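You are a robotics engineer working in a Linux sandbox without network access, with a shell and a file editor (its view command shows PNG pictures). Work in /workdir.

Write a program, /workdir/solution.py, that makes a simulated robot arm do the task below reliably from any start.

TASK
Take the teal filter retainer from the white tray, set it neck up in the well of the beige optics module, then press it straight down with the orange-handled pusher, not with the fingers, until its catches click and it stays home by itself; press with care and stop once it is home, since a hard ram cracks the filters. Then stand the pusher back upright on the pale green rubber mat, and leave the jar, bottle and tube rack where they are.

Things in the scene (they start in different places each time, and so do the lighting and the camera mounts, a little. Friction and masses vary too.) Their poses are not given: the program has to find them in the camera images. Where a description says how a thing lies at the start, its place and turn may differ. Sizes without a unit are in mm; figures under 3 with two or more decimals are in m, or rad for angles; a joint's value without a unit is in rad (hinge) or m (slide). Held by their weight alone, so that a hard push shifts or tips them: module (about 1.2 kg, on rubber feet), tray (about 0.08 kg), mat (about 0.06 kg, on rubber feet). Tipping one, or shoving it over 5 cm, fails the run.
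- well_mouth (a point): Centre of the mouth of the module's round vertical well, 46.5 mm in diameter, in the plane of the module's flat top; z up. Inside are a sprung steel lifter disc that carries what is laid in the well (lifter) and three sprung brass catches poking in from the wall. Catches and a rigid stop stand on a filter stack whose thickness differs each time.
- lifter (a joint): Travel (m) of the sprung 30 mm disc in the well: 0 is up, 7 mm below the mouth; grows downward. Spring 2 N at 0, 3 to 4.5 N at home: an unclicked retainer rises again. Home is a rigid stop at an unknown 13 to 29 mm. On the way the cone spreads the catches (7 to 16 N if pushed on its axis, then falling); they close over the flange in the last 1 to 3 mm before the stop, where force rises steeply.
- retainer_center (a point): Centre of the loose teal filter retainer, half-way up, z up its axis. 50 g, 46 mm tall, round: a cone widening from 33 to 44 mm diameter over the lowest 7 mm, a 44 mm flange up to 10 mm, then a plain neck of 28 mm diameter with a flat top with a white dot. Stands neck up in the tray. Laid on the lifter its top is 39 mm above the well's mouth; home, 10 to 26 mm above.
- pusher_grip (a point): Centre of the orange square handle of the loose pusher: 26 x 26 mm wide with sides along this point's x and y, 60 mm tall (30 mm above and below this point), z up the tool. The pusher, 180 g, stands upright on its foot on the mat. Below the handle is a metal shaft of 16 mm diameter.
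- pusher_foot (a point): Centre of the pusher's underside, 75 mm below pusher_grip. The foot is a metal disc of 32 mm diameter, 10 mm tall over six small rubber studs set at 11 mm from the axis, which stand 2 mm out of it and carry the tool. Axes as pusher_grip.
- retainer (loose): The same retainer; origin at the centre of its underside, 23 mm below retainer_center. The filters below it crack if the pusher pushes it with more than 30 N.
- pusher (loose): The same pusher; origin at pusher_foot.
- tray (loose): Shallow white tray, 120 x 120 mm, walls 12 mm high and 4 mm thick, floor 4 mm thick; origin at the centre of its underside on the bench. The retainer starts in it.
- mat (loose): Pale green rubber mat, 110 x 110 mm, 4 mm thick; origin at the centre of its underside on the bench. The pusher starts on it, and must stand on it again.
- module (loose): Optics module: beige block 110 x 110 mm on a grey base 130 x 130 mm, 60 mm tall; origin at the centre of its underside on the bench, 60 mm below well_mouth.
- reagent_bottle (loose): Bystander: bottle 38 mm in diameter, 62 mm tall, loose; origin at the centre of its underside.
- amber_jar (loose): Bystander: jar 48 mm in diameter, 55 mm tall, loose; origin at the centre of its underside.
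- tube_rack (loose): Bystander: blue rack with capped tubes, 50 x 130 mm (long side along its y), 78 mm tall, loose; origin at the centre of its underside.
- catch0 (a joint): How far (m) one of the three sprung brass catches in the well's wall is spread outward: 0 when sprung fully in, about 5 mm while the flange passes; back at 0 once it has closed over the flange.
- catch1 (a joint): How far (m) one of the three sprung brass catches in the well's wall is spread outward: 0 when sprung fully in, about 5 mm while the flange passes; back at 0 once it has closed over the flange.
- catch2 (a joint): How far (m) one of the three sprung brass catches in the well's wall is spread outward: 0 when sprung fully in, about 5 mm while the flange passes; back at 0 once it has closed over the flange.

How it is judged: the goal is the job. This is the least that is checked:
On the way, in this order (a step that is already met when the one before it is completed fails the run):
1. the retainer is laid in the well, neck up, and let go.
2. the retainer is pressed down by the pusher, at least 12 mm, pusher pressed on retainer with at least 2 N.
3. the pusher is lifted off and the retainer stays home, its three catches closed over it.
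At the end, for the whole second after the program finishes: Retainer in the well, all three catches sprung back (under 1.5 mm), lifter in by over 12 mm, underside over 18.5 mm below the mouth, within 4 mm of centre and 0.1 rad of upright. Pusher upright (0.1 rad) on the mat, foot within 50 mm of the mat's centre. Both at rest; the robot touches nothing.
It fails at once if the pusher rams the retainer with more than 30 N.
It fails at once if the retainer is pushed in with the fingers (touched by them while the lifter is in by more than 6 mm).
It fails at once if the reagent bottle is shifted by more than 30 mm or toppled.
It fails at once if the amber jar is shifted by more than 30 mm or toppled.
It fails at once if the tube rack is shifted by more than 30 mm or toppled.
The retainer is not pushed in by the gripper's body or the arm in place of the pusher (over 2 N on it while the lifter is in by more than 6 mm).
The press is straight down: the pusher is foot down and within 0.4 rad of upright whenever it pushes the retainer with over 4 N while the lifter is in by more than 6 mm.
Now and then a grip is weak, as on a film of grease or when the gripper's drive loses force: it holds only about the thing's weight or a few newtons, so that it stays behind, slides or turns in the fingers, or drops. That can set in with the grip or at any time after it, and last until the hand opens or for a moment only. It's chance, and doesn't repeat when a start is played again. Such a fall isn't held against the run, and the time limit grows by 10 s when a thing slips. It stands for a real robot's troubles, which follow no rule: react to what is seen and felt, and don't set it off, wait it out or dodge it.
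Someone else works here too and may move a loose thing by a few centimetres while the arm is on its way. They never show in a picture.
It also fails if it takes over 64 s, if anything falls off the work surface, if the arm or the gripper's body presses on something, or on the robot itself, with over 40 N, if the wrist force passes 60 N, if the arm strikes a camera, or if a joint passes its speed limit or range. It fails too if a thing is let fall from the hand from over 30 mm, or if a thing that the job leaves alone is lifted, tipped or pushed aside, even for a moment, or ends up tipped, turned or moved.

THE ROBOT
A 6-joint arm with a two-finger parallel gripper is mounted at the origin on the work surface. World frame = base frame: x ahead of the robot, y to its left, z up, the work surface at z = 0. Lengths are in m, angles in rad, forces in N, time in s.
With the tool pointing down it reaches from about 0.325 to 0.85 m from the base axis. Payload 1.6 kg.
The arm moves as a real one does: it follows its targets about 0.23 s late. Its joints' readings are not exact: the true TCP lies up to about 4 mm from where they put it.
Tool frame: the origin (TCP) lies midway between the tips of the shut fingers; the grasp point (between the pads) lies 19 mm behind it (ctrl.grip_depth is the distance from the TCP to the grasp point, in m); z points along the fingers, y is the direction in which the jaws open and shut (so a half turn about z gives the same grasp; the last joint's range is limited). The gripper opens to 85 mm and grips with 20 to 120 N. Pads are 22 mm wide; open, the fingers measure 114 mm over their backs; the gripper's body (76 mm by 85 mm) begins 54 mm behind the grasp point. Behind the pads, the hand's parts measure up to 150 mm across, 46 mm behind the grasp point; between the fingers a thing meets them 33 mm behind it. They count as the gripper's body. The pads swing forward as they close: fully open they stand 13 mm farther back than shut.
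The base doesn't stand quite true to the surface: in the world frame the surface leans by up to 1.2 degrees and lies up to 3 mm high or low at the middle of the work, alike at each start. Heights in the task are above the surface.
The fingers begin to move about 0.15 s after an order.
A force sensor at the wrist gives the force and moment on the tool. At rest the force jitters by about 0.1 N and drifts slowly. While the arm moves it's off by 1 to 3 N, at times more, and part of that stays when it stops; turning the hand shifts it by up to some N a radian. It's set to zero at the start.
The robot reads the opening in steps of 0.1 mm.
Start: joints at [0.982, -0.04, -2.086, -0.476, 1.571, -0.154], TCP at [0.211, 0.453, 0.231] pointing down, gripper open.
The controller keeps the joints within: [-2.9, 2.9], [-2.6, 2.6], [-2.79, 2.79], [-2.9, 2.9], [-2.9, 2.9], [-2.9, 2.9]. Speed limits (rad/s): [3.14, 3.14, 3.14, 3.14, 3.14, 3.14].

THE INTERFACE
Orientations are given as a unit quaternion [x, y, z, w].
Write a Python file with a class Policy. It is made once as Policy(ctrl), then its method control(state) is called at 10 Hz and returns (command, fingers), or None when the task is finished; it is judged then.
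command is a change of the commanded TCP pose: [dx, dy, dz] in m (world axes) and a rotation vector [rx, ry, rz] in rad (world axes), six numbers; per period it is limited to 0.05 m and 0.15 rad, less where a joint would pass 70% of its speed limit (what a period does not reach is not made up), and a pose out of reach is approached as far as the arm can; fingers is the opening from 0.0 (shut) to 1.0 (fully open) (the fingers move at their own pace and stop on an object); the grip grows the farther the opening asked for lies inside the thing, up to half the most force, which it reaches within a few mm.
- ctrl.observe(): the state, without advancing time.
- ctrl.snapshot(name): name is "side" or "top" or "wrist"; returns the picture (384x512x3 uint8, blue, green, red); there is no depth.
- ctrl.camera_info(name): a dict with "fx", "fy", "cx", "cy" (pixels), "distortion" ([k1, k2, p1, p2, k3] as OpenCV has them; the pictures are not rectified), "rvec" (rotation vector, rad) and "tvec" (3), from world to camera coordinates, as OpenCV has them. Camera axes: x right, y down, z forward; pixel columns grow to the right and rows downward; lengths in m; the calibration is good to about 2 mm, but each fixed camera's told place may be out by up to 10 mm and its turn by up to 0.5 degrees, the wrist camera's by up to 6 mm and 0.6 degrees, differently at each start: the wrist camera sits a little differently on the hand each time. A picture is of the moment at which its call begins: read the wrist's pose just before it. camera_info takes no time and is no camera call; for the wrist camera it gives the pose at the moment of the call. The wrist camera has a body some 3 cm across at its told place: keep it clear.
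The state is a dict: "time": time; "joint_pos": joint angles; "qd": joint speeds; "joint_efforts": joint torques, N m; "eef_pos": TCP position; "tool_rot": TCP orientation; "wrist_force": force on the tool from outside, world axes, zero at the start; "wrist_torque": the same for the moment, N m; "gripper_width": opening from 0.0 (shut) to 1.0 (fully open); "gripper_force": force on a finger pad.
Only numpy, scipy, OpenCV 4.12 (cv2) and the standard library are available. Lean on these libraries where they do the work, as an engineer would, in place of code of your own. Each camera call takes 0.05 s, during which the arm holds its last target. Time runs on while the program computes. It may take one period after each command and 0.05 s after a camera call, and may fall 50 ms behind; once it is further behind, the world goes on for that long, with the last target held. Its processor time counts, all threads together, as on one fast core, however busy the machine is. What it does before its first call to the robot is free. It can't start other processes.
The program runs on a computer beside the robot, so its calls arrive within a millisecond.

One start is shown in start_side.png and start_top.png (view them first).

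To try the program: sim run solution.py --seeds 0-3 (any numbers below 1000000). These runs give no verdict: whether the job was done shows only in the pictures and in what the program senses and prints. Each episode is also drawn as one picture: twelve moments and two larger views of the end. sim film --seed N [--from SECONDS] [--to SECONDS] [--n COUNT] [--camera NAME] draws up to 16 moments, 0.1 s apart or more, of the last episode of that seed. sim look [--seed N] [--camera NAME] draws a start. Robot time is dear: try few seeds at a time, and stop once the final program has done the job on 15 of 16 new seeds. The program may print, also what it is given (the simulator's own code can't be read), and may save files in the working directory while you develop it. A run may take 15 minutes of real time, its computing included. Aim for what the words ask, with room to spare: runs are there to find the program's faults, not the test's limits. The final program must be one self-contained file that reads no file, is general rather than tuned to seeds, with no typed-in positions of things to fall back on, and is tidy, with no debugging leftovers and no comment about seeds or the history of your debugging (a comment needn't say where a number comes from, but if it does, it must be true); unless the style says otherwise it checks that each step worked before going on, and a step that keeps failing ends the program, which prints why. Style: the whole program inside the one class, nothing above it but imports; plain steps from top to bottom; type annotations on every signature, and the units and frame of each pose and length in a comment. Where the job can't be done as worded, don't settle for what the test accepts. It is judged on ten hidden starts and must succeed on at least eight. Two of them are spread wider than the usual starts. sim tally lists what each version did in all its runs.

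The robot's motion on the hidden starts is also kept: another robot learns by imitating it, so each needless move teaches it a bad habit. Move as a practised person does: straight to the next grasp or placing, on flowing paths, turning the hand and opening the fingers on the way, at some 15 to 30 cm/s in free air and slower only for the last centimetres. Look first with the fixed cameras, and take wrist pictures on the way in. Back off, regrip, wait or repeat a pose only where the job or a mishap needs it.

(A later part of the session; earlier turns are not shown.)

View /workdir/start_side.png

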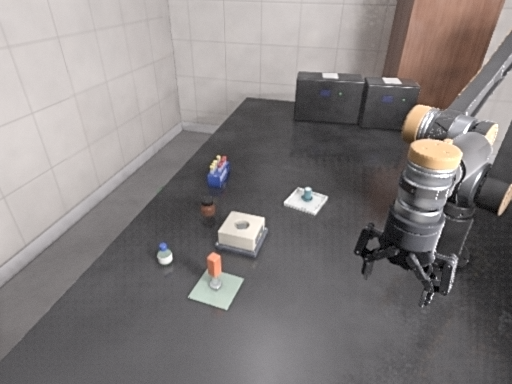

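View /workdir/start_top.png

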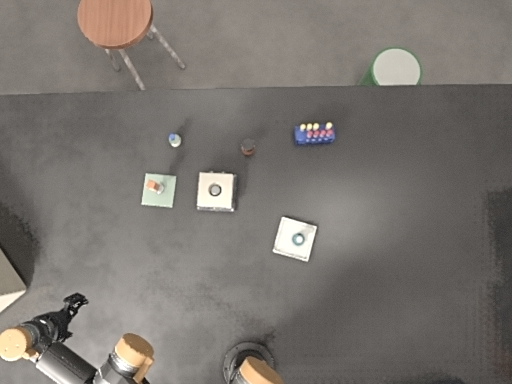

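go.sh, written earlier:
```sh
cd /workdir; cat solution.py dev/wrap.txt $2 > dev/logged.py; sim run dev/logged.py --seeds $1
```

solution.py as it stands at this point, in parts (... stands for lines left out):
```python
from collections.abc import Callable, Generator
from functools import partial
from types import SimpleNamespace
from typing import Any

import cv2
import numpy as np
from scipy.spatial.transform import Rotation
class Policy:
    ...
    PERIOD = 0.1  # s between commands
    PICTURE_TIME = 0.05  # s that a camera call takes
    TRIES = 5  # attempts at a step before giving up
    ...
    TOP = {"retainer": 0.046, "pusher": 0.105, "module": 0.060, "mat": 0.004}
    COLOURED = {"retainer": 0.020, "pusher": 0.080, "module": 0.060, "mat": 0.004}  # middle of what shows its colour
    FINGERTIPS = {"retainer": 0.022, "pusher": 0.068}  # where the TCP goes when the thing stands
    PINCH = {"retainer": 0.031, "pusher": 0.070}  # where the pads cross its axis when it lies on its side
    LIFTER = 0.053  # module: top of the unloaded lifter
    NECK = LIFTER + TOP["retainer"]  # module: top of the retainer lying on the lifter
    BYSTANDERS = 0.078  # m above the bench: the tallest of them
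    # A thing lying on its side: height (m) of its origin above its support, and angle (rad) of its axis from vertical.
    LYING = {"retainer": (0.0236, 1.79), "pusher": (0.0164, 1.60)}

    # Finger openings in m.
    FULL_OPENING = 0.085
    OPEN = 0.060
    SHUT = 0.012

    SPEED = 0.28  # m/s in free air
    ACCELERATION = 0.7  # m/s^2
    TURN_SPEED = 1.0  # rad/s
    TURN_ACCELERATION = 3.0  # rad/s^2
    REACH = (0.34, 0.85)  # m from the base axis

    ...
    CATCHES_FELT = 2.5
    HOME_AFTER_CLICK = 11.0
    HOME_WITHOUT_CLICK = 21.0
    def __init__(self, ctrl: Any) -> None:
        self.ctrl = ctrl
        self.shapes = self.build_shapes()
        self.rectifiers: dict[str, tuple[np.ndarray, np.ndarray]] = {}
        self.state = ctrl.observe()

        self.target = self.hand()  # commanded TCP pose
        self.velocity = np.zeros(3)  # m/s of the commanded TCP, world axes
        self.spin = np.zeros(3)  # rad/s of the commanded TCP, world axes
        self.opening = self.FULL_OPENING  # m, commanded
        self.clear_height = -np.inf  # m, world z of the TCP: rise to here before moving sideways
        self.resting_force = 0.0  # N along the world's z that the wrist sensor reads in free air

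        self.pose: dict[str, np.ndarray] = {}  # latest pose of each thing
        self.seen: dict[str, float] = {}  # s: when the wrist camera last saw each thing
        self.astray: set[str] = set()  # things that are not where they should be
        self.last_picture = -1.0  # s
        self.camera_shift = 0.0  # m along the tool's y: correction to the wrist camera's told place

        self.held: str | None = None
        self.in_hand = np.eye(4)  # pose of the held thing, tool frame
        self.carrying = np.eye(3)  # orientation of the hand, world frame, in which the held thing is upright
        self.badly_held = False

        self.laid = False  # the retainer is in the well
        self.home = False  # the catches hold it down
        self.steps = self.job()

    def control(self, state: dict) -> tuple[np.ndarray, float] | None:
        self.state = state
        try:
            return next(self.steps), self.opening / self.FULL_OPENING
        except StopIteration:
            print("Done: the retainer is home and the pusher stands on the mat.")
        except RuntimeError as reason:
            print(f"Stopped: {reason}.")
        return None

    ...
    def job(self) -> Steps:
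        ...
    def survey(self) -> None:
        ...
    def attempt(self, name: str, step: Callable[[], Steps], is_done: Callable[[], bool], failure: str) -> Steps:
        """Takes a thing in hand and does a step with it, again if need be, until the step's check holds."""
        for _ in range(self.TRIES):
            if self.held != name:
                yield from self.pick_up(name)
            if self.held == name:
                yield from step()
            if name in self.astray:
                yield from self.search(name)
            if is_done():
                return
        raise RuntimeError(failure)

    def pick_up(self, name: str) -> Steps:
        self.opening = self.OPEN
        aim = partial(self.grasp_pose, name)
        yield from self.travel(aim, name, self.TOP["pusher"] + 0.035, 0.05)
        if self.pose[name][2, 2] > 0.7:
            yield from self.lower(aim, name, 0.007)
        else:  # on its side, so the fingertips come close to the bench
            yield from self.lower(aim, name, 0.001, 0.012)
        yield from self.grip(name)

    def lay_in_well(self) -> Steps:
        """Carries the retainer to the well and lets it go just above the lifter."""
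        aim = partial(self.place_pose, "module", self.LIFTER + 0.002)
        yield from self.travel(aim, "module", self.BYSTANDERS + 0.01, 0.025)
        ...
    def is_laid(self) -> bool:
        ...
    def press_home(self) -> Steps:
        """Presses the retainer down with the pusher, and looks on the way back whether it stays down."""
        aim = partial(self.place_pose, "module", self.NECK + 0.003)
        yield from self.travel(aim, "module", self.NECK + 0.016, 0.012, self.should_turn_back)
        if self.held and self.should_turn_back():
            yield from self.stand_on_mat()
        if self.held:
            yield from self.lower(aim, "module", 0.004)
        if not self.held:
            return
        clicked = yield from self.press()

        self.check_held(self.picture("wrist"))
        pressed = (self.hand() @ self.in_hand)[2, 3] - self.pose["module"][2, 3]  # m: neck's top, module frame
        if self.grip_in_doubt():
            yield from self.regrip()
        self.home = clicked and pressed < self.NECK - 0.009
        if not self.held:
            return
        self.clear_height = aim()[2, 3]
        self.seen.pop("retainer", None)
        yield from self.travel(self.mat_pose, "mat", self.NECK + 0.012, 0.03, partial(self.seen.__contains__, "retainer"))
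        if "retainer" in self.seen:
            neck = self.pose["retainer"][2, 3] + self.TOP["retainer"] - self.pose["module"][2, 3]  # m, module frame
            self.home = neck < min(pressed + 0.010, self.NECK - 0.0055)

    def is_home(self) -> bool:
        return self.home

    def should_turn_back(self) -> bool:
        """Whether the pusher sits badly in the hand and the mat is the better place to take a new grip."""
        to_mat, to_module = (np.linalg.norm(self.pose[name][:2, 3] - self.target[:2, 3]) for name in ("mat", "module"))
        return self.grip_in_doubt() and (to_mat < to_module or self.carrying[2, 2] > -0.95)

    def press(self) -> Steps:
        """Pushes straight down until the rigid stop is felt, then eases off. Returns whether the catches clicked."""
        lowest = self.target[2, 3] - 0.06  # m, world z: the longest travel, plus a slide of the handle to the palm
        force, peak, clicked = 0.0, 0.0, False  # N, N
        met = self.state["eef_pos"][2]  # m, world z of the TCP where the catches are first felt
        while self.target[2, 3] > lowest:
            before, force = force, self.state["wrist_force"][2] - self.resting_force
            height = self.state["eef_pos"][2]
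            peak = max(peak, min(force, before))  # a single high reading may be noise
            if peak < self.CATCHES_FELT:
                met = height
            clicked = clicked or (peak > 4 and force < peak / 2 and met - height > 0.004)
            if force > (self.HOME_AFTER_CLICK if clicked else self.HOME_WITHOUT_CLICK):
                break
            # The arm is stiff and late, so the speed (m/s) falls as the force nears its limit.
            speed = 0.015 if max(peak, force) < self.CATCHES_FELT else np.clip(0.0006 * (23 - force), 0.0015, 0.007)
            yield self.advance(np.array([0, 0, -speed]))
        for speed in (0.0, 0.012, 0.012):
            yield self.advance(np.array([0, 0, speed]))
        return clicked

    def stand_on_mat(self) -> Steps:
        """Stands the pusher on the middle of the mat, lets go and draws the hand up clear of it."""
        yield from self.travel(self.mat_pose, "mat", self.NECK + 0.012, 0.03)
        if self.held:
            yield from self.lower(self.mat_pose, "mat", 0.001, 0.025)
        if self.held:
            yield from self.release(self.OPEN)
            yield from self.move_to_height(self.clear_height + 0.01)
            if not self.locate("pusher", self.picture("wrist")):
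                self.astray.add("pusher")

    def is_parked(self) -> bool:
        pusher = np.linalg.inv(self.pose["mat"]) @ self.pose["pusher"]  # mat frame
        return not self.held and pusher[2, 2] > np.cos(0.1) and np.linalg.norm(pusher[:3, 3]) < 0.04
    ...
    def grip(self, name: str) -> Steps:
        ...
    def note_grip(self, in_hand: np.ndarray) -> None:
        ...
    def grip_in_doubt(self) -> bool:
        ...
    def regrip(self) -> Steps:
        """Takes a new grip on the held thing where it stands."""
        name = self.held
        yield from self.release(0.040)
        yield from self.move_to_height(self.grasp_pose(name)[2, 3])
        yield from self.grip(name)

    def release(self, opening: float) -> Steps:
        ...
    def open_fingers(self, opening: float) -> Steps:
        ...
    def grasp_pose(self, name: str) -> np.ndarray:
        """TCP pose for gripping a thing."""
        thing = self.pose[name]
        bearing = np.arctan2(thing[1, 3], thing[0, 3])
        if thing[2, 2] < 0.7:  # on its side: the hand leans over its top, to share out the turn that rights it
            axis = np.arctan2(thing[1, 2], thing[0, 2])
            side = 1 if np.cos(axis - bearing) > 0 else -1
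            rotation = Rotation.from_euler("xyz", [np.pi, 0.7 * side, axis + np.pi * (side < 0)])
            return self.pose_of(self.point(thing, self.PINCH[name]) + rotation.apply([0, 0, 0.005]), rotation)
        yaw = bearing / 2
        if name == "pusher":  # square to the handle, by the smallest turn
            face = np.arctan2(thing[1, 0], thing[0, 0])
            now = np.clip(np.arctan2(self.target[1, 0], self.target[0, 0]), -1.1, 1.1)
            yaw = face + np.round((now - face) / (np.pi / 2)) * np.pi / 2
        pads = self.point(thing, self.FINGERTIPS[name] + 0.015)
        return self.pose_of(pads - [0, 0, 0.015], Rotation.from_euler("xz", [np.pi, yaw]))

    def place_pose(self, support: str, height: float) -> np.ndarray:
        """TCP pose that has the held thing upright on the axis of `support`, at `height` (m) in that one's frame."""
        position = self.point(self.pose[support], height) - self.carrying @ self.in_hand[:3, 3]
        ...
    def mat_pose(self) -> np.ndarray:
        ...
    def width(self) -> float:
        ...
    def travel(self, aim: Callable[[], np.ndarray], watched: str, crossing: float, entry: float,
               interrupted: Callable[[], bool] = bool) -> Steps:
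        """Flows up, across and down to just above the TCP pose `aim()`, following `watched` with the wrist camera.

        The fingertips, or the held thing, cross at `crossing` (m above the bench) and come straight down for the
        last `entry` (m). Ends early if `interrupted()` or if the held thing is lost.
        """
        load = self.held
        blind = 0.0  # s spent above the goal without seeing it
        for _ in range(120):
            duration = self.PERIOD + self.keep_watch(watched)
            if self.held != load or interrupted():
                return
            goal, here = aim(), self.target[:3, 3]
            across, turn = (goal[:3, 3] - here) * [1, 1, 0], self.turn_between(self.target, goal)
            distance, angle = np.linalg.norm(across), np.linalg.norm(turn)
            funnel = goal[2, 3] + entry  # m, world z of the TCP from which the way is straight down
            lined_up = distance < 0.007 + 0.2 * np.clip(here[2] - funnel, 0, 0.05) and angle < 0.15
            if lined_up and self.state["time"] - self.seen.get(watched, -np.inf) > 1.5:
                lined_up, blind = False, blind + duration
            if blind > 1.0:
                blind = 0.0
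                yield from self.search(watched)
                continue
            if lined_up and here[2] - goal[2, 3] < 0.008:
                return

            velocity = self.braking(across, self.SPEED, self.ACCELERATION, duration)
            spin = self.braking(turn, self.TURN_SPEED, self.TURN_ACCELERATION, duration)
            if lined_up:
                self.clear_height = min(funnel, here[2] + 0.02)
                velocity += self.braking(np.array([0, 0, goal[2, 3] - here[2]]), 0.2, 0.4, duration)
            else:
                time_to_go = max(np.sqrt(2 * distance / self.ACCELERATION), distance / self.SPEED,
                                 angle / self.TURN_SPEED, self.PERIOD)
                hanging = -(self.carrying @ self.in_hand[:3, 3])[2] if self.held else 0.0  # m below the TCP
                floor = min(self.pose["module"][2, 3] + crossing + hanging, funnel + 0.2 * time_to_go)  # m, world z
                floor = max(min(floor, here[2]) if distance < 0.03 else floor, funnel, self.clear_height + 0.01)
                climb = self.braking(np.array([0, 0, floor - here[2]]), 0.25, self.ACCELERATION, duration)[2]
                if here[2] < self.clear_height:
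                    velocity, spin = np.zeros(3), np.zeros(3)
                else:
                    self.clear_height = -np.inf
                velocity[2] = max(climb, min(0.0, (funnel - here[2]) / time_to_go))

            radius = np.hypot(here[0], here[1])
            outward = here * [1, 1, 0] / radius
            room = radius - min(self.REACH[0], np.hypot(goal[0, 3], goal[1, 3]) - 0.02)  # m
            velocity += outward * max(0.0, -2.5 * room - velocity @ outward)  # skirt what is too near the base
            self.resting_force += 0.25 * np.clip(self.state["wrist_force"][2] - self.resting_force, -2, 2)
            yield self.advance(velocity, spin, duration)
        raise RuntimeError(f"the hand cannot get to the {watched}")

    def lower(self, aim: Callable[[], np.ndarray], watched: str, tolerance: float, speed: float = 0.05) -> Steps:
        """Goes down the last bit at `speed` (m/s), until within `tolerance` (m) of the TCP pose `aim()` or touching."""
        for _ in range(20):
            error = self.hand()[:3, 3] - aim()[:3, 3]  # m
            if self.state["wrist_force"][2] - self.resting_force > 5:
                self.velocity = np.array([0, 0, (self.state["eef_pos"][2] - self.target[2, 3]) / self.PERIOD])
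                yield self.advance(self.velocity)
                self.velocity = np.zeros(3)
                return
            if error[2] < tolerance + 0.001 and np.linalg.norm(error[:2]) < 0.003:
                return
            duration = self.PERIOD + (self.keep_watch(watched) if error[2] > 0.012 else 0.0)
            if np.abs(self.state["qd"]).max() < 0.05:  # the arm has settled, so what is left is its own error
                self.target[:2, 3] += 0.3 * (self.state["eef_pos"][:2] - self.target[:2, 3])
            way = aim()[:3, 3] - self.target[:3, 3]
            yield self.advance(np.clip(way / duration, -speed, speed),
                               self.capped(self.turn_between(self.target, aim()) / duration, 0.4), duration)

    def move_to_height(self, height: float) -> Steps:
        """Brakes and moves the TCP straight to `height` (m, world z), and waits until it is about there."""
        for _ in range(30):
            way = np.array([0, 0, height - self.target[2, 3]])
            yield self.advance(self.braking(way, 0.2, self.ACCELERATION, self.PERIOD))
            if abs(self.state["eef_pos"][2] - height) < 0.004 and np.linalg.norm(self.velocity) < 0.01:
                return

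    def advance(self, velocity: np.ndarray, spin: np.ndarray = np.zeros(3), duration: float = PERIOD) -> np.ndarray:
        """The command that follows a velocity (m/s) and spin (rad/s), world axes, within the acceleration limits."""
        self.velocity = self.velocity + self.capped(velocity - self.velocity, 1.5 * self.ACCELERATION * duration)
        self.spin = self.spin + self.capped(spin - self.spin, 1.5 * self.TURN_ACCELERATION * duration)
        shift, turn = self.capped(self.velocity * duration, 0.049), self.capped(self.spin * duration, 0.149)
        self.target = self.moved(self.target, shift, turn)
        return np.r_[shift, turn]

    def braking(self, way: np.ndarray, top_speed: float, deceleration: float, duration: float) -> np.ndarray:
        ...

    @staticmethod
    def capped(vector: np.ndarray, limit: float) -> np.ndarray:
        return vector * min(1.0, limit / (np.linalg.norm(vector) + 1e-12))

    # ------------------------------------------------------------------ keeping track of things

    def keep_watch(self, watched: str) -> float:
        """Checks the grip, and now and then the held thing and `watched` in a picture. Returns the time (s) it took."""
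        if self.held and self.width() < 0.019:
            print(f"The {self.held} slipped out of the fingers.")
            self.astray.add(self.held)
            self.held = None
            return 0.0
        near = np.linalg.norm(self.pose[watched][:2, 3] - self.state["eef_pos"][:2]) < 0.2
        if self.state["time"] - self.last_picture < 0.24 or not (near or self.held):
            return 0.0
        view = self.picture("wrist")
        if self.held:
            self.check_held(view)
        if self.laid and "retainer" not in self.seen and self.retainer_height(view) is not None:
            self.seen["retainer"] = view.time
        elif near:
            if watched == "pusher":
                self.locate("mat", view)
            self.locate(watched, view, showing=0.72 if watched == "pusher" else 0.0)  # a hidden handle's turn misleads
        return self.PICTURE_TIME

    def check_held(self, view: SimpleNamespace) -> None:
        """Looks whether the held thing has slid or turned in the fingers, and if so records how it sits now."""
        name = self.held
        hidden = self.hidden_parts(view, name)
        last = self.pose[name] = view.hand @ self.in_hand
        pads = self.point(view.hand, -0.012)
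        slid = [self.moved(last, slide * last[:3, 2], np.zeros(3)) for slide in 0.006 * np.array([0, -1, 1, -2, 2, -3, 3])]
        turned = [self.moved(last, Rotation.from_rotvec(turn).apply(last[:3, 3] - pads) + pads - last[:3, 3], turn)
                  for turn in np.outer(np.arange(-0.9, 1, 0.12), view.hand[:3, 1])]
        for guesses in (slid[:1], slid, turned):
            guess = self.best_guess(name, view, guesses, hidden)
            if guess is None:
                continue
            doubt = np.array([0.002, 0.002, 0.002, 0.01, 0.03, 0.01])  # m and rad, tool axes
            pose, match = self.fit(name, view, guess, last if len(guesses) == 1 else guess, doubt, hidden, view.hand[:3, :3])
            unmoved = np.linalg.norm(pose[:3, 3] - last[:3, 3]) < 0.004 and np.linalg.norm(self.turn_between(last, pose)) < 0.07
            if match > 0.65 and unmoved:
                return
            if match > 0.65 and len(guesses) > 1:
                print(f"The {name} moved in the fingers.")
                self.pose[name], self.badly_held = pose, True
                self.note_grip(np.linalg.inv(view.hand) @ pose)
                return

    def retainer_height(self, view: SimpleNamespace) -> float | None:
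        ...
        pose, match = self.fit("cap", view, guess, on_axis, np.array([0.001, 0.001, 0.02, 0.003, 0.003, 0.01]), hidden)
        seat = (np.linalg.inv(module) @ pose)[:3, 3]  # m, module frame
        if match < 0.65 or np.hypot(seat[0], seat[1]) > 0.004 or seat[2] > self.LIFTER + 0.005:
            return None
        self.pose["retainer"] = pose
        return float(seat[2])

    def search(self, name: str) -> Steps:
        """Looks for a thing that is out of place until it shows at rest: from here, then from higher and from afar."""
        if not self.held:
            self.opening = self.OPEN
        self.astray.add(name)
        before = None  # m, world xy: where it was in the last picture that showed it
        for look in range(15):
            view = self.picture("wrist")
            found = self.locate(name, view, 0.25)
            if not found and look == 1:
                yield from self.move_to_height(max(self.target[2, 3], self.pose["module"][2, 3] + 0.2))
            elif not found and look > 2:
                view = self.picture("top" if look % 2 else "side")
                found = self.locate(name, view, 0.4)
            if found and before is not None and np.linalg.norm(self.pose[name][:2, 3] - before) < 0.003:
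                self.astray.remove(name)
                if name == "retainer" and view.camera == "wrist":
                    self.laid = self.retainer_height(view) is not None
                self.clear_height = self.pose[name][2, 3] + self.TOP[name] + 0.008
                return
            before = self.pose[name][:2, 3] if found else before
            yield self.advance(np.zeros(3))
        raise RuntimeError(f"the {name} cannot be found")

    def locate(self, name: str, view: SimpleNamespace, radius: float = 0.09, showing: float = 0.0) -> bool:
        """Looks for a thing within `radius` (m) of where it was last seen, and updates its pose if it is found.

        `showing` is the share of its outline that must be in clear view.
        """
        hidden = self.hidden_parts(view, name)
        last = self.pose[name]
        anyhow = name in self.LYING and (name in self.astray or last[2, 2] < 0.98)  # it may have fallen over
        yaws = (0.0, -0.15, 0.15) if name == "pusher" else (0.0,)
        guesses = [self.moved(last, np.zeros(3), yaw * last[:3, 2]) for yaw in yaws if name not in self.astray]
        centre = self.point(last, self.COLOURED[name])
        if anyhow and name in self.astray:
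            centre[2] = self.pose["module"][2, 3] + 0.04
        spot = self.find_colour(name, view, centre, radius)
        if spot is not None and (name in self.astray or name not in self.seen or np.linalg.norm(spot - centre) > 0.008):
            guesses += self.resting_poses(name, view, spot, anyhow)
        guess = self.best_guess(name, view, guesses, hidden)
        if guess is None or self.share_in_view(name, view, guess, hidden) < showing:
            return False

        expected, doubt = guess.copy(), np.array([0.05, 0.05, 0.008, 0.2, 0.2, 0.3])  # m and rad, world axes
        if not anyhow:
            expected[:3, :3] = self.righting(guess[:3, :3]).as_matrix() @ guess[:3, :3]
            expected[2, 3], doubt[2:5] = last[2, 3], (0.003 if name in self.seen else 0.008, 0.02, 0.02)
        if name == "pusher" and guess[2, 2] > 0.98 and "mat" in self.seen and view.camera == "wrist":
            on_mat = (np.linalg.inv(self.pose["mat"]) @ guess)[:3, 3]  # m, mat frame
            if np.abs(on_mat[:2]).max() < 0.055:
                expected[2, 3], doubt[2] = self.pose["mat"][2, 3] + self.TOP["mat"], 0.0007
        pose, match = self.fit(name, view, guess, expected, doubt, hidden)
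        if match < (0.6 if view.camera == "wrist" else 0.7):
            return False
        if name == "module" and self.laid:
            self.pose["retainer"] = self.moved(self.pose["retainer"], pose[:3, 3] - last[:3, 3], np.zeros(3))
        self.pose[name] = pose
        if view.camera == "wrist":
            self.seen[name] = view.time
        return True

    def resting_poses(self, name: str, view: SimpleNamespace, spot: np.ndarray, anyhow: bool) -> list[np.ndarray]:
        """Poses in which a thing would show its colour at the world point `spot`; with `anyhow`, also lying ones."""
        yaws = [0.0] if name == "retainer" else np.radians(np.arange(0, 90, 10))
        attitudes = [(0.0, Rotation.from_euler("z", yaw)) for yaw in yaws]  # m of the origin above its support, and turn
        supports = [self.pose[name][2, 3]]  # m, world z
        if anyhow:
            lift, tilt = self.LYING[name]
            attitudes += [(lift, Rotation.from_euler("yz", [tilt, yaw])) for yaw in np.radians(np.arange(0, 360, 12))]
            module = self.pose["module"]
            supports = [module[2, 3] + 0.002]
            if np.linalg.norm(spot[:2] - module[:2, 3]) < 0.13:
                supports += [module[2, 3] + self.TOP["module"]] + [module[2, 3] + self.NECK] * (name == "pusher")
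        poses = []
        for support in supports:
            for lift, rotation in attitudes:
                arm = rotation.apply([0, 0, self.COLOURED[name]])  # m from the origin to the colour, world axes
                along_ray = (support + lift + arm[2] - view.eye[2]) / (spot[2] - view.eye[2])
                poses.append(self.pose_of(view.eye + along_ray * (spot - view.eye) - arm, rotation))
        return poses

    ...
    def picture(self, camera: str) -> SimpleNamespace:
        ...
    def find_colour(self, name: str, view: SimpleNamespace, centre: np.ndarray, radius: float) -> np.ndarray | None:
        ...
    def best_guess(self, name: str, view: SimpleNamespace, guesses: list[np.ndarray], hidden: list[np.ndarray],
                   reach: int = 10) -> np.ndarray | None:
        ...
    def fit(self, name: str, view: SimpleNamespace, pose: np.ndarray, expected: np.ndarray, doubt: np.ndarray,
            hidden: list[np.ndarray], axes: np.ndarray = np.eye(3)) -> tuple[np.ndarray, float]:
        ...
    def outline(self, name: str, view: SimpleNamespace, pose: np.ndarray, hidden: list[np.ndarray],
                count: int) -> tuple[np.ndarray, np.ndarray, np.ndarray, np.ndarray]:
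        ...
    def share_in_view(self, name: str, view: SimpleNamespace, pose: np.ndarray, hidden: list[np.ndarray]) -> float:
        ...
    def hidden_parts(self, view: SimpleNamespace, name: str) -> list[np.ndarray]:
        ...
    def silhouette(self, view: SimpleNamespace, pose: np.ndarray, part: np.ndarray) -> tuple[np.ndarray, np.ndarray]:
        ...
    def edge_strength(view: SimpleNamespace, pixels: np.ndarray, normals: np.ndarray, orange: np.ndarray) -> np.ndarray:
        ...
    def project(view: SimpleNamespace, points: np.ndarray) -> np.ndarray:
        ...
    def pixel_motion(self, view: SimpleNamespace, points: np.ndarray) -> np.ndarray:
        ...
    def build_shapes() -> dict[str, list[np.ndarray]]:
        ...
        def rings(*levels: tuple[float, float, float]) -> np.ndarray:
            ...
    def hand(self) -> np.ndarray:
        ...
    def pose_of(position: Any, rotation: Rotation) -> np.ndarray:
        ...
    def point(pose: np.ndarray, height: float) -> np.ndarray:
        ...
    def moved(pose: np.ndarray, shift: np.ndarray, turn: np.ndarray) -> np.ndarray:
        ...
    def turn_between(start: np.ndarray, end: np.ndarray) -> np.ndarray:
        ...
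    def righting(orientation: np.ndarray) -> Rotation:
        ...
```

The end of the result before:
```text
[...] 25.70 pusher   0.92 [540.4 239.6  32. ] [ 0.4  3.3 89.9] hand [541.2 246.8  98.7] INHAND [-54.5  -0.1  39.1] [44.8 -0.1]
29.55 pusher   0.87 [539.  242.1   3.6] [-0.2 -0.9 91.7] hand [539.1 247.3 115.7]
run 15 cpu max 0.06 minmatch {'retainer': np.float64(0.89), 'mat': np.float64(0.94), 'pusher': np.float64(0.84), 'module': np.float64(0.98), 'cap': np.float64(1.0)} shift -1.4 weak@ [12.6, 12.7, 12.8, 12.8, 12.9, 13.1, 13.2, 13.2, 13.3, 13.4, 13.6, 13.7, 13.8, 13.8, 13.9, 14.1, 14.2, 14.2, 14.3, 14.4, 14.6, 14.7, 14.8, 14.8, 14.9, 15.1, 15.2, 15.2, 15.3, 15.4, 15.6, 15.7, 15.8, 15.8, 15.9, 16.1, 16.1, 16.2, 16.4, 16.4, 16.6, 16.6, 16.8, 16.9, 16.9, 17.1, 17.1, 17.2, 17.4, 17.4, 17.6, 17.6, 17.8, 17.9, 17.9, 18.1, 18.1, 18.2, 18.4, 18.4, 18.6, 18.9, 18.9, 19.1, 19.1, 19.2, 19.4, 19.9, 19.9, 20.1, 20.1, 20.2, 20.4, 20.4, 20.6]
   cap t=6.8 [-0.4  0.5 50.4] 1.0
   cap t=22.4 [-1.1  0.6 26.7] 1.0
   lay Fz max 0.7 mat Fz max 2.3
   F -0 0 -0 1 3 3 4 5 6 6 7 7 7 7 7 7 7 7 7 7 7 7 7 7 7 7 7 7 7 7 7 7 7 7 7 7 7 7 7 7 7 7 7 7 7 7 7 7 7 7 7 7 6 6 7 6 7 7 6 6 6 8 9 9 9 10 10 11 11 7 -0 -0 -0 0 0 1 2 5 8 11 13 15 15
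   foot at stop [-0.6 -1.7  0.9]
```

```bash
cd /workdir; python3 dev/an.py 14 l 22.4 23.4; python3 dev/an.py 14 l 25.6 30
```

```text
22.45 pick_up/lower  [578.1 356.8  29.7] [ -2.4  -4.1 -22.3] [-0.7 -0.6 -0.1] 60.0 0
22.55 pick_up/lower  [577.3 355.7  20. ] [ -0.6  -2.5 -10.8] [ 0.2 -0.8 -0.4] 60.0 0
22.70 pick_up/lower  [576.1 354.1  11.9] [ 0.5 -0.9 -2.3] [-0.5 -0.2 -0.1] 60.0 0
22.80 pick_up/grip   [576.3 353.8  10.5] [ 0.4 -0.7 -1. ] [ 0.1 -0.4 -0.4] 60.0 0
22.90 pick_up/grip   [576.6 353.8  10.3] [ 0.1 -0.6 -0.8] [-0.1 -0.2 -0.2] 60.0 0
23.00 pick_up/grip   [576.7 353.8  10.3] [ 0.  -0.6 -0.7] [ 0.  -0.5 -0.4] 54.2 0
23.10 pick_up/grip   [576.7 353.7  10.2] [ 0.  -0.5 -0.7] [-0.1 -0.2 -0.2] 39.4 0
23.20 _on_mat/travel [576.8 353.8  10.3] [-0.1 -0.6  9.8] [-0.   0.7  5.6] 24.8 55
23.35 _on_mat/travel [576.8 353.9  10.3] [-0.1 -0.7 30.7] [ 0.5 -0.5  2. ] 24.8 61
25.60 _on_mat/travel [541. 247. 114.] [ -5.7  -8.4 -38.1] [-0.7 -0.5 -0.3] 24.8 60
25.70 d_on_mat/lower [541.2 246.8  98.7] [ -5.9  -8.3 -25.3] [-0.6 -1.2 -0.6] 24.8 60
25.85 d_on_mat/lower [540.6 246.7  80.2] [-5.3 -8.2 -9.3] [-0.  -1.2 -0.4] 24.8 60
25.95 d_on_mat/lower [540.2 247.1  73.7] [-5.  -8.6 -3. ] [-0.2 -0.5 -1.3] 24.8 60
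26.05 d_on_mat/lower [539.6 247.6  69.1] [-4.3 -9.1  1.5] [-0.5 -0.6 -0.9] 24.8 60
26.15 d_on_mat/lower [539.4 248.3  67.1] [-4.1 -9.7  0. ] [-1.4 -1.5  5.9] 24.8 61
26.25 e/open_fingers [539.9 247.9  66.9] [-4.7 -9.3  0.2] [-5.4 -2.2 10.6] 24.8 61
26.35 e/open_fingers [540.3 248.1  66.6] [-5.  -9.5  0.5] [-9.1 -4.9 20.8] 24.8 63
26.45 e/open_fingers [539.8 247.1  63.3] [-4.5 -8.6  3.9] [-1.5 -0.2 -1. ] 30.7 0
26.55 move_to_height [538.8 248.   61.3] [-3.5 -9.5 16.3] [-0.5 -0.7  1.3] 45.4 0
26.65 move_to_height [538.8 247.6  60.8] [-3.5 -9.1 36.9] [-0.4 -0.7  1.5] 59.3 0
26.75 move_to_height [538.9 247.5  63.9] [-3.6 -8.9 49.3] [-0.3 -0.3  0.3] 60.0 0
26.85 move_to_height [539.4 247.5  74.7] [-4.1 -8.9 46.9] [-0.1 -0.3  0.7] 60.0 0
26.95 move_to_height [539.7 247.8  88.7] [-4.4 -9.3 33.9] [-0.4  0.8  0.9] 60.0 0
27.05 move_to_height [539.9 247.8 101. ] [-4.7 -9.3 21.5] [-0.1 -0.1  1.9] 60.0 0
27.15 move_to_height [539.7 247.7 108.7] [-4.4 -9.2 13.9] [-0.5 -0.8  1.3] 60.0 0
27.25 move_to_height [539.3 247.7 112.4] [-4.1 -9.1 10.1] [-0.7  0.1  0.8] 60.0 0
27.35 move_to_height [539.1 247.5 114.1] [-3.9 -9.   8.5] [-0.8 -0.3  1.3] 60.0 0
27.45 move_to_height [539.1 247.4 114.9] [-3.8 -8.9  7.7] [-1.1 -0.2  0.7] 60.0 0
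27.55 move_to_height [539.1 247.3 115.3] [-3.8 -8.8  7.3] [-1.1 -0.1  0.5] 60.0 0
27.65 move_to_height [539.1 247.3 115.5] [-3.8 -8.8  7.1] [-1.  -0.8  0.6] 60.0 0
27.75 move_to_height [539.1 247.3 115.6] [-3.8 -8.8  7. ] [-1.  -0.7  0.7] 60.0 0
27.85 move_to_height [539.1 247.3 115.6] [-3.8 -8.8  6.9] [-0.8 -0.8  0.7] 60.0 0
27.95 move_to_height [539.1 247.3 115.7] [-3.8 -8.8  6.9] [-0.8 -0.6  0.7] 60.0 0
28.05 move_to_height [539.1 247.3 115.7] [-3.8 -8.8  6.9] [-0.9 -0.6  0.6] 60.0 0
28.15 move_to_height [539.1 247.3 115.7] [-3.8 -8.8  6.9] [-0.8 -0.7  0.9] 60.0 0
28.25 move_to_height [539.1 247.3 115.7] [-3.8 -8.8  6.9] [-0.6 -0.9  0.9] 60.0 0
28.35 move_to_height [539.1 247.3 115.7] [-3.8 -8.8  6.9] [-0.6 -0.8  0.8] 60.0 0
28.45 move_to_height [539.1 247.3 115.7] [-3.8 -8.8  6.9] [-0.8 -0.7  0.7] 60.0 0
28.55 move_to_height [539.1 247.3 115.7] [-3.8 -8.8  6.9] [-0.9 -0.6  0.9] 60.0 0
28.65 move_to_height [539.1 247.3 115.7] [-3.8 -8.8  6.9] [-0.9 -0.8  0.5] 60.0 0
28.75 move_to_height [539.1 247.3 115.7] [-3.8 -8.8  6.9] [-0.6 -0.7  0.8] 60.0 0
28.85 move_to_height [539.1 247.3 115.7] [-3.8 -8.8  6.9] [-0.8 -0.9  1.1] 60.0 0
28.95 move_to_height [539.1 247.3 115.7] [-3.8 -8.8  6.9] [-0.7 -1.   1. ] 60.0 0
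29.05 move_to_height [539.1 247.3 115.7] [-3.8 -8.8  6.9] [-0.9 -0.5  0.6] 60.0 0
29.15 move_to_height [539.1 247.3 115.7] [-3.8 -8.8  6.9] [-0.8 -0.8  0.7] 60.0 0
29.25 move_to_height [539.1 247.3 115.7] [-3.8 -8.8  6.9] [-0.7 -0.4  0.8] 60.0 0
29.35 move_to_height [539.1 247.3 115.7] [-3.8 -8.8  6.9] [-0.7 -0.6  0.7] 60.0 0
29.45 move_to_height [539.1 247.3 115.7] [-3.8 -8.8  6.9] [-0.7 -0.6  0.8] 60.0 0
29.55 -              [539.1 247.3 115.7] [-3.8 -8.8  6.9] [-0.5 -0.9  0.6] 60.0 0
```

```bash
cd /workdir; cat > dev/lag.py <<'E'
import pickle,numpy as np
from scipy.optimize import least_squares
np.set_printoptions(precision=1,suppress=True,linewidth=200)
D=[]
for r in (2,3,5,6,7,8,9,11,15,14,12):
    log,pics,_=pickle.load(open(f'dev/r{r}.pkl','rb'))
    t=np.array([l[0]['time'] for l in log]);T=np.array([l[1][:3,3] for l in log]);P=np.array([l[0]['eef_pos'] for l in log])
    d=np.diff(np.vstack([P[0],T]),axis=0);sent=t[1:]-.1
    ok=np.array([not l[3].endswith('press') for l in log]);D.append((t,T,P,d,sent,ok))
def res(x,Ds):
    o=[]
    for t,T,P,d,sent,ok in Ds:
        age=t[1:,None]-sent[None];g=np.exp(-(np.maximum(age,0)/x[0])**x[1])*(age>0.05)
        e=(T[:-1]-g@d[:-1]-P[1:]);o.append(e[ok[1:]&ok[:-1]])
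    return np.vstack(o)*1000
s=least_squares(lambda x:res(x,D[:8]).ravel(),[.3,2],loss='soft_l1');print(s.x.tolist())
for d in D: e=np.linalg.norm(res(s.x,[d]),axis=1);print(np.percentile(e,[50,90,99,100]))
print(res(s.x,[D[5]])[:60].T)
E
python3 dev/lag.py
```

```text
[0.3053707216841979, 2.3802975274240326]
[2.  3.3 4.2 5. ]
[2.  3.3 4.7 5.3]
[1.9 3.  3.9 4.7]
[1.6 2.7 3.7 4. ]
[1.6 2.9 3.5 3.6]
[1.9 2.9 3.5 4.2]
[1.8 2.9 3.9 4.8]
[2.  3.1 4.2 4.8]
[1.7 2.9 3.5 4.4]
[ 2.1 11.8 14.  14.4]
[1.7 3.1 3.6 3.7]
[[ 0.5  0.9 -0.3 -1.8 -2.5 -2.5 -2.3 -2.2 -2.2 -1.6 -0.6 -0.2 -1.8 -1.  -1.  -0.4 -0.7 -1.5 -1.6 -1.7 -1.1 -0.8 -0.5 -0.4 -0.3 -0.6 -0.5  1.1  1.9  1.8  1.4  0.9  0.5  0.5  0.3  0.7  1.   0.4  0.3
   0.2 -0.  -0.   0.1  0.   0.   0.  -0.   0.1  1.6  1.5  0.7  0.5 -0.5  0.   0.8  0.7  0.3  0.1  0.  -0. ]
 [-0.4 -2.  -1.4 -0.8 -0.9 -1.4 -1.9 -2.2 -2.1 -1.  -0.3 -1.8 -0.1 -1.2  0.4 -0.  -0.7 -0.5  0.  -0.3 -0.3 -0.2 -0.1 -0.1 -0.2 -0.5 -0.5 -0.1 -0.1 -0.8 -3.1 -1.8 -1.2 -1.6 -0.3 -2.5 -0.4 -2.  -2.3
  -2.1 -1.9 -2.9 -2.  -1.6 -1.3 -1.1 -0.9 -0.7 -0.8 -0.7 -1.  -0.7  0.3  1.3  2.   2.2  2.2  2.1  2.   2. ]
 [-0.3 -2.  -2.  -1.4 -1.1 -1.2 -1.4 -1.5 -1.4 -0.9 -1.4 -1.6 -1.8 -2.  -1.5 -0.2 -0.7 -0.8 -1.  -1.7 -1.9 -2.  -1.8 -1.5 -1.1 -1.3 -0.6  1.4  0.8 -0.  -0.7  0.8  1.9  2.6  1.1  0.8  0.2 -0.5  0.1
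   0.3 -0.4 -0.6 -0.6 -0.9 -1.  -1.  -0.9 -0.   1.9  0.4 -0.7 -0.7 -1.7 -0.9  0.4  0.6  0.3  0.1 -0.1 -0.4]]
```

```bash
cd /workdir; python3 - <<'E'
s=open('solution.py').read()
def rep(a,b):
    global s
    assert s.count(a)==1,(s.count(a),a); s=s.replace(a,b)
def between(a,b,new):
    global s
    i=s.index(a);j=s.index(b,i);s=s[:i]+new+s[j:]
rep("from collections.abc import","from collections import deque\nfrom collections.abc import")
rep("""        self.velocity = np.zeros(3)  # m/s of""","""        self.sent: deque[tuple[float, np.ndarray]] = deque(maxlen=8)  # the latest commands, each with its time (s)
        self.velocity = np.zeros(3)  # m/s of""")
between("        self.state = state\n        try:","        except StopIteration","""        self.state = state
        self.correct_target()
        self.notice_loss()
        try:
            command = next(self.steps)
            self.sent.append((self.ctrl.observe()["time"], command))
            return command, self.opening / self.FULL_OPENING
""")
between("        clicked = yield from self.press()","    def is_home(",'''        for _ in range(self.TRIES):
            at_stop = yield from self.press()
            pressed = (self.hand() @ self.in_hand)[2, 3] - self.pose["module"][2, 3]  # m: neck's top, module frame
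            if not (self.held and self.grip_in_doubt()):
                break
            yield from self.regrip()
            if at_stop or not self.held:
                break
        self.home = at_stop and pressed < self.NECK - 0.009
        if self.home:
            self.pose["retainer"][2, 3] = self.pose["module"][2, 3] + pressed - self.TOP["retainer"]
        if not self.held:
            return

        self.clear_height = aim()[2, 3]
        self.seen.pop("retainer", None)
        yield from self.travel(self.mat_pose, "mat", self.NECK + 0.012, 0.03, self.retainer_seen_again)
        if self.retainer_seen_again():
            neck = self.pose["retainer"][2, 3] + self.TOP["retainer"] - self.pose["module"][2, 3]  # m, module frame
            self.home = neck < min(pressed + 0.010, self.NECK - 0.0055)

    def retainer_seen_again(self) -> bool:
        return "retainer" in self.seen

''')
rep("""        if not self.held:
            return
        for _ in range(self.TRIES):
            at_stop""","""        if not self.held:
            return

        for _ in range(self.TRIES):
            at_stop""")
between("    def press(self)","    def stand_on_mat(",'''    def press(self) -> Steps:
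        """Pushes straight down until the rigid stop is felt or the grip gives, then eases off.

        Returns whether the stop was felt.
        """
        force, peak = 0.0, 0.0  # N
        clicked, at_stop = False, False
        met = self.state["eef_pos"][2]  # m, world z of the TCP where the catches are first felt
        while self.held and self.target[2, 3] > self.place_pose("module", self.NECK - 0.042)[2, 3]:
            before, force = force, self.state["wrist_force"][2] - self.resting_force
            height = self.state["eef_pos"][2]
            peak = max(peak, min(force, before))  # a single high reading may be noise
            if peak < self.CATCHES_FELT:
                met = height
            clicked = clicked or (peak > 4 and force < peak / 2 and met - height > 0.004)
            at_stop = force > (self.HOME_AFTER_CLICK if clicked else self.HOME_WITHOUT_CLICK)
            if at_stop or (peak > self.CATCHES_FELT and self.grip_in_doubt()):
                break
            if force < 8 and self.state["time"] - self.last_picture > 0.7:
                self.check_held(self.picture("wrist"))
            # The arm is stiff and late, so the speed (m/s) falls as the force nears its limit.
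            speed = 0.015 if max(peak, force) < self.CATCHES_FELT else np.clip(0.0006 * (23 - force), 0.0015, 0.007)
            yield self.advance(np.array([0, 0, -speed]))
        for speed in (0.0, 0.012, 0.012):
            yield self.advance(np.array([0, 0, speed]))
        if self.held:
            self.check_held(self.picture("wrist"))
        return at_stop

''')
rep("""            yield from self.move_to_height(self.clear_height + 0.01)
""","""            yield from self.move_to_height(self.clear_height + 0.012)
""")
rep("""        yaw = bearing / 2
        if name == "pusher":  # square to the handle, by the smallest turn
            face = np.arctan2(thing[1, 0], thing[0, 0])
            now = np.clip(np.arctan2(self.target[1, 0], self.target[0, 0]), -1.1, 1.1)
            yaw = face + np.round((now - face) / (np.pi / 2)) * np.pi / 2
""","""        yaw = bearing / 2
        module = self.pose["module"]
        beside = (np.linalg.inv(module) @ thing)[:2, 3]  # m, module frame
        if name == "pusher":  # square to the handle, by the smallest turn
            face = np.arctan2(thing[1, 0], thing[0, 0])
            now = np.clip(np.arctan2(self.target[1, 0], self.target[0, 0]), -1.1, 1.1)
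            yaw = face + np.round((now - face) / (np.pi / 2)) * np.pi / 2
        elif 0.06 < np.abs(beside).max() < 0.115:  # fallen beside the module: the jaws open along its wall
            wall = np.arctan2(module[1, 0], module[0, 0]) + np.pi / 2 * np.abs(beside).argmax()
            yaw = wall + np.round((bearing - wall) / np.pi) * np.pi
""")
rep("""        for _ in range(20):
            error = self.hand()""","""        load = self.held
        for _ in range(20):
            if self.held != load:
                return
            error = self.hand()""")
rep("""            if np.abs(self.state["qd"]).max() < 0.05:  # the arm has settled, so what is left is its own error
                self.target[:2, 3] += 0.3 * (self.state["eef_pos"][:2] - self.target[:2, 3])
""","")
between("    def move_to_height(","    def advance(",'''    def move_to_height(self, height: float, point_down: bool = False) -> Steps:
        """Brakes and moves the TCP straight to `height` (m, world z), and waits until it is about there."""
        for _ in range(30):
            way = np.array([0, 0, height - self.target[2, 3]])
            turn = self.righting(-self.target[:3, :3]).as_rotvec() * point_down
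            yield self.advance(self.braking(way, 0.2, self.ACCELERATION, self.PERIOD),
                               self.braking(turn, self.TURN_SPEED, self.TURN_ACCELERATION, self.PERIOD))
            if abs(self.state["eef_pos"][2] - height) < 0.004 and np.linalg.norm(np.r_[self.velocity, turn]) < 0.02:
                return

    def correct_target(self) -> None:
        """Keeps the record of the commanded pose true when the controller has cut a command short."""
        to_come = np.zeros(6)  # m and rad, world axes: what the arm, being late, has yet to do
        for time, command in self.sent:
            to_come += command * np.exp(-((self.state["time"] - time) / 0.305) ** 2.4)
        heading_for = self.moved(self.hand(), to_come[:3], to_come[3:])
        shift, turn = heading_for[:3, 3] - self.target[:3, 3], self.turn_between(self.target, heading_for)
        shift -= self.capped(shift, min(0.002 + 0.3 * np.linalg.norm(to_come[:3]), 0.006))  # less what the lag explains
        turn -= self.capped(turn, 0.015 + 0.2 * np.linalg.norm(to_come[3:]))
        self.target = self.moved(self.target, 0.4 * shift, 0.4 * turn)

''')
between("    def keep_watch(","        near = np.linalg","""    def notice_loss(self) -> None:
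        \"\"\"Fingers that have closed further than the held thing allows have lost it.\"\"\"
        if self.held and self.width() < 0.019:
            print(f"The {self.held} slipped out of the fingers.")
            self.astray.add(self.held)
            self.held = None

    def keep_watch(self, watched: str) -> float:
        \"\"\"Now and then checks the held thing and `watched` in a wrist picture. Returns the time (s) this took.\"\"\"
""")
rep("""            duration = self.PERIOD + self.keep_watch(watched)
            if self.held != load or interrupted():
                return
""","""            if self.held != load or interrupted():
                return
            duration = self.PERIOD + self.keep_watch(watched)
""")
rep("np.array([0, -1, 1, -2, 2, -3, 3])","np.arange(-4, 5)")
rep("for guesses in (slid[:1], slid, turned):","for guesses in ([last], slid, turned):")
between("    def search(","    def locate(",'''    def search(self, name: str) -> Steps:
        """Looks for a thing that is out of place until it shows at rest: from here, then from higher and from afar."""
        if not self.held:
            self.opening = self.OPEN
        self.astray.add(name)
        before = np.full(2, np.inf)  # m, world xy: where the wrist camera last showed it
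        for look in range(15):
            view = self.picture("wrist")
            if name == "retainer" and self.retainer_height(view) is not None:
                self.laid = True
                break
            if self.locate(name, view, 0.25):
                if np.linalg.norm(self.pose[name][:2, 3] - before) < 0.003:
                    break
                before = self.pose[name][:2, 3]
            elif look > 3 and self.locate(name, self.picture("side" if look % 3 == 0 else "top"), 0.4):
                break
            if look == 2:
                yield from self.move_to_height(max(self.target[2, 3], self.pose["module"][2, 3] + 0.2), not self.held)
            yield self.advance(np.zeros(3))
        else:
            raise RuntimeError(f"the {name} cannot be found")
        self.astray.remove(name)
        self.clear_height = self.pose[name][2, 3] + self.TOP[name] + 0.008

''')
rep("""                supports += [module[2, 3] + self.TOP["module"]] + [module[2, 3] + self.NECK] * (name == "pusher")
""","""                supports.append(module[2, 3] + self.TOP["module"])
                if name == "pusher":
                    supports.append(self.pose["retainer"][2, 3] + self.TOP["retainer"])
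""")
rep("""        self.opening = self.OPEN
        aim = partial(self.grasp_pose, name)
        yield from self.travel(aim, name, self.TOP["pusher"] + 0.035, 0.05)
        if self.pose[name][2, 2] > 0.7:""","""        standing = self.pose[name][2, 2] > 0.7
        self.opening = self.OPEN if standing else self.NARROW
        aim = partial(self.grasp_pose, name)
        yield from self.travel(aim, name, self.TOP["pusher"] + 0.035, 0.05)
        if standing:""")
rep("    OPEN = 0.060\n","    OPEN = 0.060\n    NARROW = 0.048\n")
rep("yield from self.release(0.040)","yield from self.release(self.NARROW)")
open('solution.py','w').write(s)
E
inj(){ sed "s/__FAULTS__/$2/" dev/inj.txt > dev/inj_now.txt; bash dev/go.sh $1 dev/inj_now.txt; }
time inj 4-11 "[('lay',.17,30,2),('press_home\/travel',.17,29,2),('lay',.1,30,2),('press_home\/press',1,25.9,99),('lay',.23,30,2),('press_home\/travel',.09,29,2),('stand',.06,29,2),('press_home\/travel',.2,26.15,99)]"
```

```text
seed 4: stopped at 46.09 s: the program stopped with an error, or used up its computing time (46.09 s, 0.39 s of it while the program computed)
  peaks (forces smoothed over 0.04 s; joint_speed as a share of its limit): {'wrist_N': 29.62, 'joint_speed': 0.51}
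  printed:
    Traceback (most recent call last):
      File "/workdir/dev/logged.py", line 897, in control
        r = _Log.control(s, state)
      File "/workdir/dev/logged.py", line 891, in control
        if r is None or len(s.log) % 100 == 0 and len(s.log)>300: _pk.dump((s.log, s.pics, s.fits), open(s.fn, 'wb'))
                                                                  ~~~~~~~~^^^^^^^^^^^^^^^^^^^^^^^^^^^^^^^^^^^^^^^^^^^
    OSError: [Errno 27] File too large
    /workdir/dev/r19.pkl
    FAULT ('press_home/press', 1, 25.9, 99)
    inject at 11.01
    The pusher moved in the fingers.
    The pusher moved in the fingers.
    The pusher moved in the fingers.
    The pusher moved in the fingers.
seed 5: ran (31.92 s, 0.12 s of it while the program computed)
  peaks (forces smoothed over 0.04 s; joint_speed as a share of its limit): {'wrist_N': 19.46, 'joint_speed': 0.52}
  printed:
    /workdir/dev/r16.pkl
    FAULT ('lay', 0.17, 30, 2)
    inject at 4.0
    The retainer slipped out of the fingers.
    The retainer moved in the fingers.
    The pusher moved in the fingers.
    Done: the retainer is home and the pusher stands on the mat.
     | 0.0 pick_up/travel lower grip | 3.0 lay_in_well/travel | 4.7 search move_to_height search | 6.2 pick_up/travel lower grip | 8.7 lay_in_well/travel lower open_fingers | 12.3 pick_up/travel lower grip | 15.4 press_home/travel travel lower open_fingers move_to_height | 19.8 pick_up/travel lower grip | 20.9 press_home/travel lower press travel | 28.9 stand_on_mat/lower open_fingers move_to_height | 30.5 -
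seed 6: ran (29.54 s, 0.24 s of it while the program computed)
  peaks (forces smoothed over 0.04 s; joint_speed as a share of its limit): {'wrist_N': 30.85, 'joint_speed': 0.42}
  printed:
    /workdir/dev/r18.pkl
    FAULT ('lay', 0.1, 30, 2)
    inject at 4.72
    The retainer slipped out of the fingers.
    Done: the retainer is home and the pusher stands on the mat.
     | 0.0 pick_up/travel lower grip | 2.7 lay_in_well/travel lower | 5.4 search move_to_height search | 7.2 pick_up/travel lower grip | 9.8 lay_in_well/travel lower open_fingers | 13.1 search move_to_height search | 15.0 pick_up/travel lower grip | 19.3 press_home/travel lower press travel | 26.7 stand_on_mat/lower open_fingers move_to_height | 28.1 -
seed 7: ran (33.62 s, 0.07 s of it while the program computed)
  peaks (forces smoothed over 0.04 s; joint_speed as a share of its limit): {'wrist_N': 13.69, 'joint_speed': 0.47}
  printed:
    /workdir/dev/r17.pkl
    FAULT ('press_home/travel', 0.17, 29, 2)
    inject at 11.1
    The pusher slipped out of the fingers.
    Done: the retainer is home and the pusher stands on the mat.
     | 0.0 pick_up/travel lower grip | 4.0 lay_in_well/travel lower open_fingers | 6.7 pick_up/travel lower grip | 9.9 press_home/travel | 11.6 search move_to_height search | 12.6 pick_up/travel lower grip | 16.3 press_home/stand_on_mat/travel lower open_fingers move_to_height | 20.4 pick_up/travel lower grip | 22.5 press_home/travel lower press travel | 30.6 stand_on_mat/lower open_fingers move_to_height | 32.2 -
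seed 8: ran (26.52 s, 0.23 s of it while the program computed)
  peaks (forces smoothed over 0.04 s; joint_speed as a share of its limit): {'wrist_N': 17.34, 'joint_speed': 0.37}; upsets: ['module was moved 16 mm at 4.4 s']
  printed:
    /workdir/dev/r20.pkl
    FAULT ('lay', 0.23, 30, 2)
    inject at 4.15
    The retainer slipped out of the fingers.
    Done: the retainer is home and the pusher stands on the mat.
     | 0.0 pick_up/travel lower grip | 2.9 lay_in_well/travel | 4.8 search move_to_height search | 6.4 pick_up/travel lower grip | 9.6 lay_in_well/travel lower open_fingers | 12.8 pick_up/travel lower grip | 15.7 press_home/travel lower press travel | 22.3 stand_on_mat/travel lower open_fingers move_to_height | 25.2 -
seed 9: ran (18.1 s, 0.05 s of it while the program computed)
  peaks (forces smoothed over 0.04 s; joint_speed as a share of its limit): {'wrist_N': 42.53, 'joint_speed': 0.29}; upsets: ['module was moved 22 mm at 4.4 s']
  printed:
    /workdir/dev/r21.pkl
    FAULT ('press_home/travel', 0.09, 29, 2)
    inject at 10.35
    Done: the retainer is home and the pusher stands on the mat.
     | 0.0 pick_up/travel lower grip | 3.3 lay_in_well/travel lower open_fingers | 6.0 pick_up/travel lower grip | 9.1 press_home/travel lower press travel | 14.2 stand_on_mat/travel lower open_fingers move_to_height | 16.8 -
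seed 10: stopped at 16.60 s: the force at the wrist passed 60 N (16.6 s, 0.07 s of it while the program computed)
  peaks (forces smoothed over 0.04 s; joint_speed as a share of its limit): {'wrist_N': 63.5, 'joint_speed': 0.47}
  printed:
    /workdir/dev/r22.pkl
    FAULT ('stand', 0.06, 29, 2)
    inject at 16.02
    The pusher slipped out of the fingers.
seed 11: ran (46.21 s, 0.06 s of it while the program computed)
  peaks (forces smoothed over 0.04 s; joint_speed as a share of its limit): {'wrist_N': 25.42, 'joint_speed': 0.58}
  printed:
    /workdir/dev/r23.pkl
    FAULT ('press_home/travel', 0.2, 26.15, 99)
    inject at 10.01
    Stopped: the retainer will not stay home.
     | 0.0 pick_up/travel lower grip | 2.5 lay_in_well/travel lower open_fingers | 6.2 pick_up/travel lower grip | 9.1 press_home/travel lower press open_fingers move_to_height grip open_fingers | 16.1 search | 16.3 pick_up/travel lower grip | 19.6 press_home/stand_on_mat/travel lower open_fingers move_to_height | 24.6 pick_up/travel lower grip | 26.8 press_home/travel lower press travel lower press travel lower press travel | 44.9 -
seed 4 drawn, picture: /workdir/pics/film_28_4.png
seed 5 drawn, picture: /workdir/pics/film_28_5.png
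seed 6 drawn, picture: /workdir/pics/film_28_6.png
seed 7 drawn, picture: /workdir/pics/film_28_7.png
seed 8 drawn, picture: /workdir/pics/film_28_8.png
seed 9 drawn, picture: /workdir/pics/film_28_9.png
seed 10 drawn, picture: /workdir/pics/film_28_10.png
seed 11 drawn, picture: /workdir/pics/film_28_11.png
8 run

real	3m55.377s
user	0m0.051s
sys	0m0.009s
```

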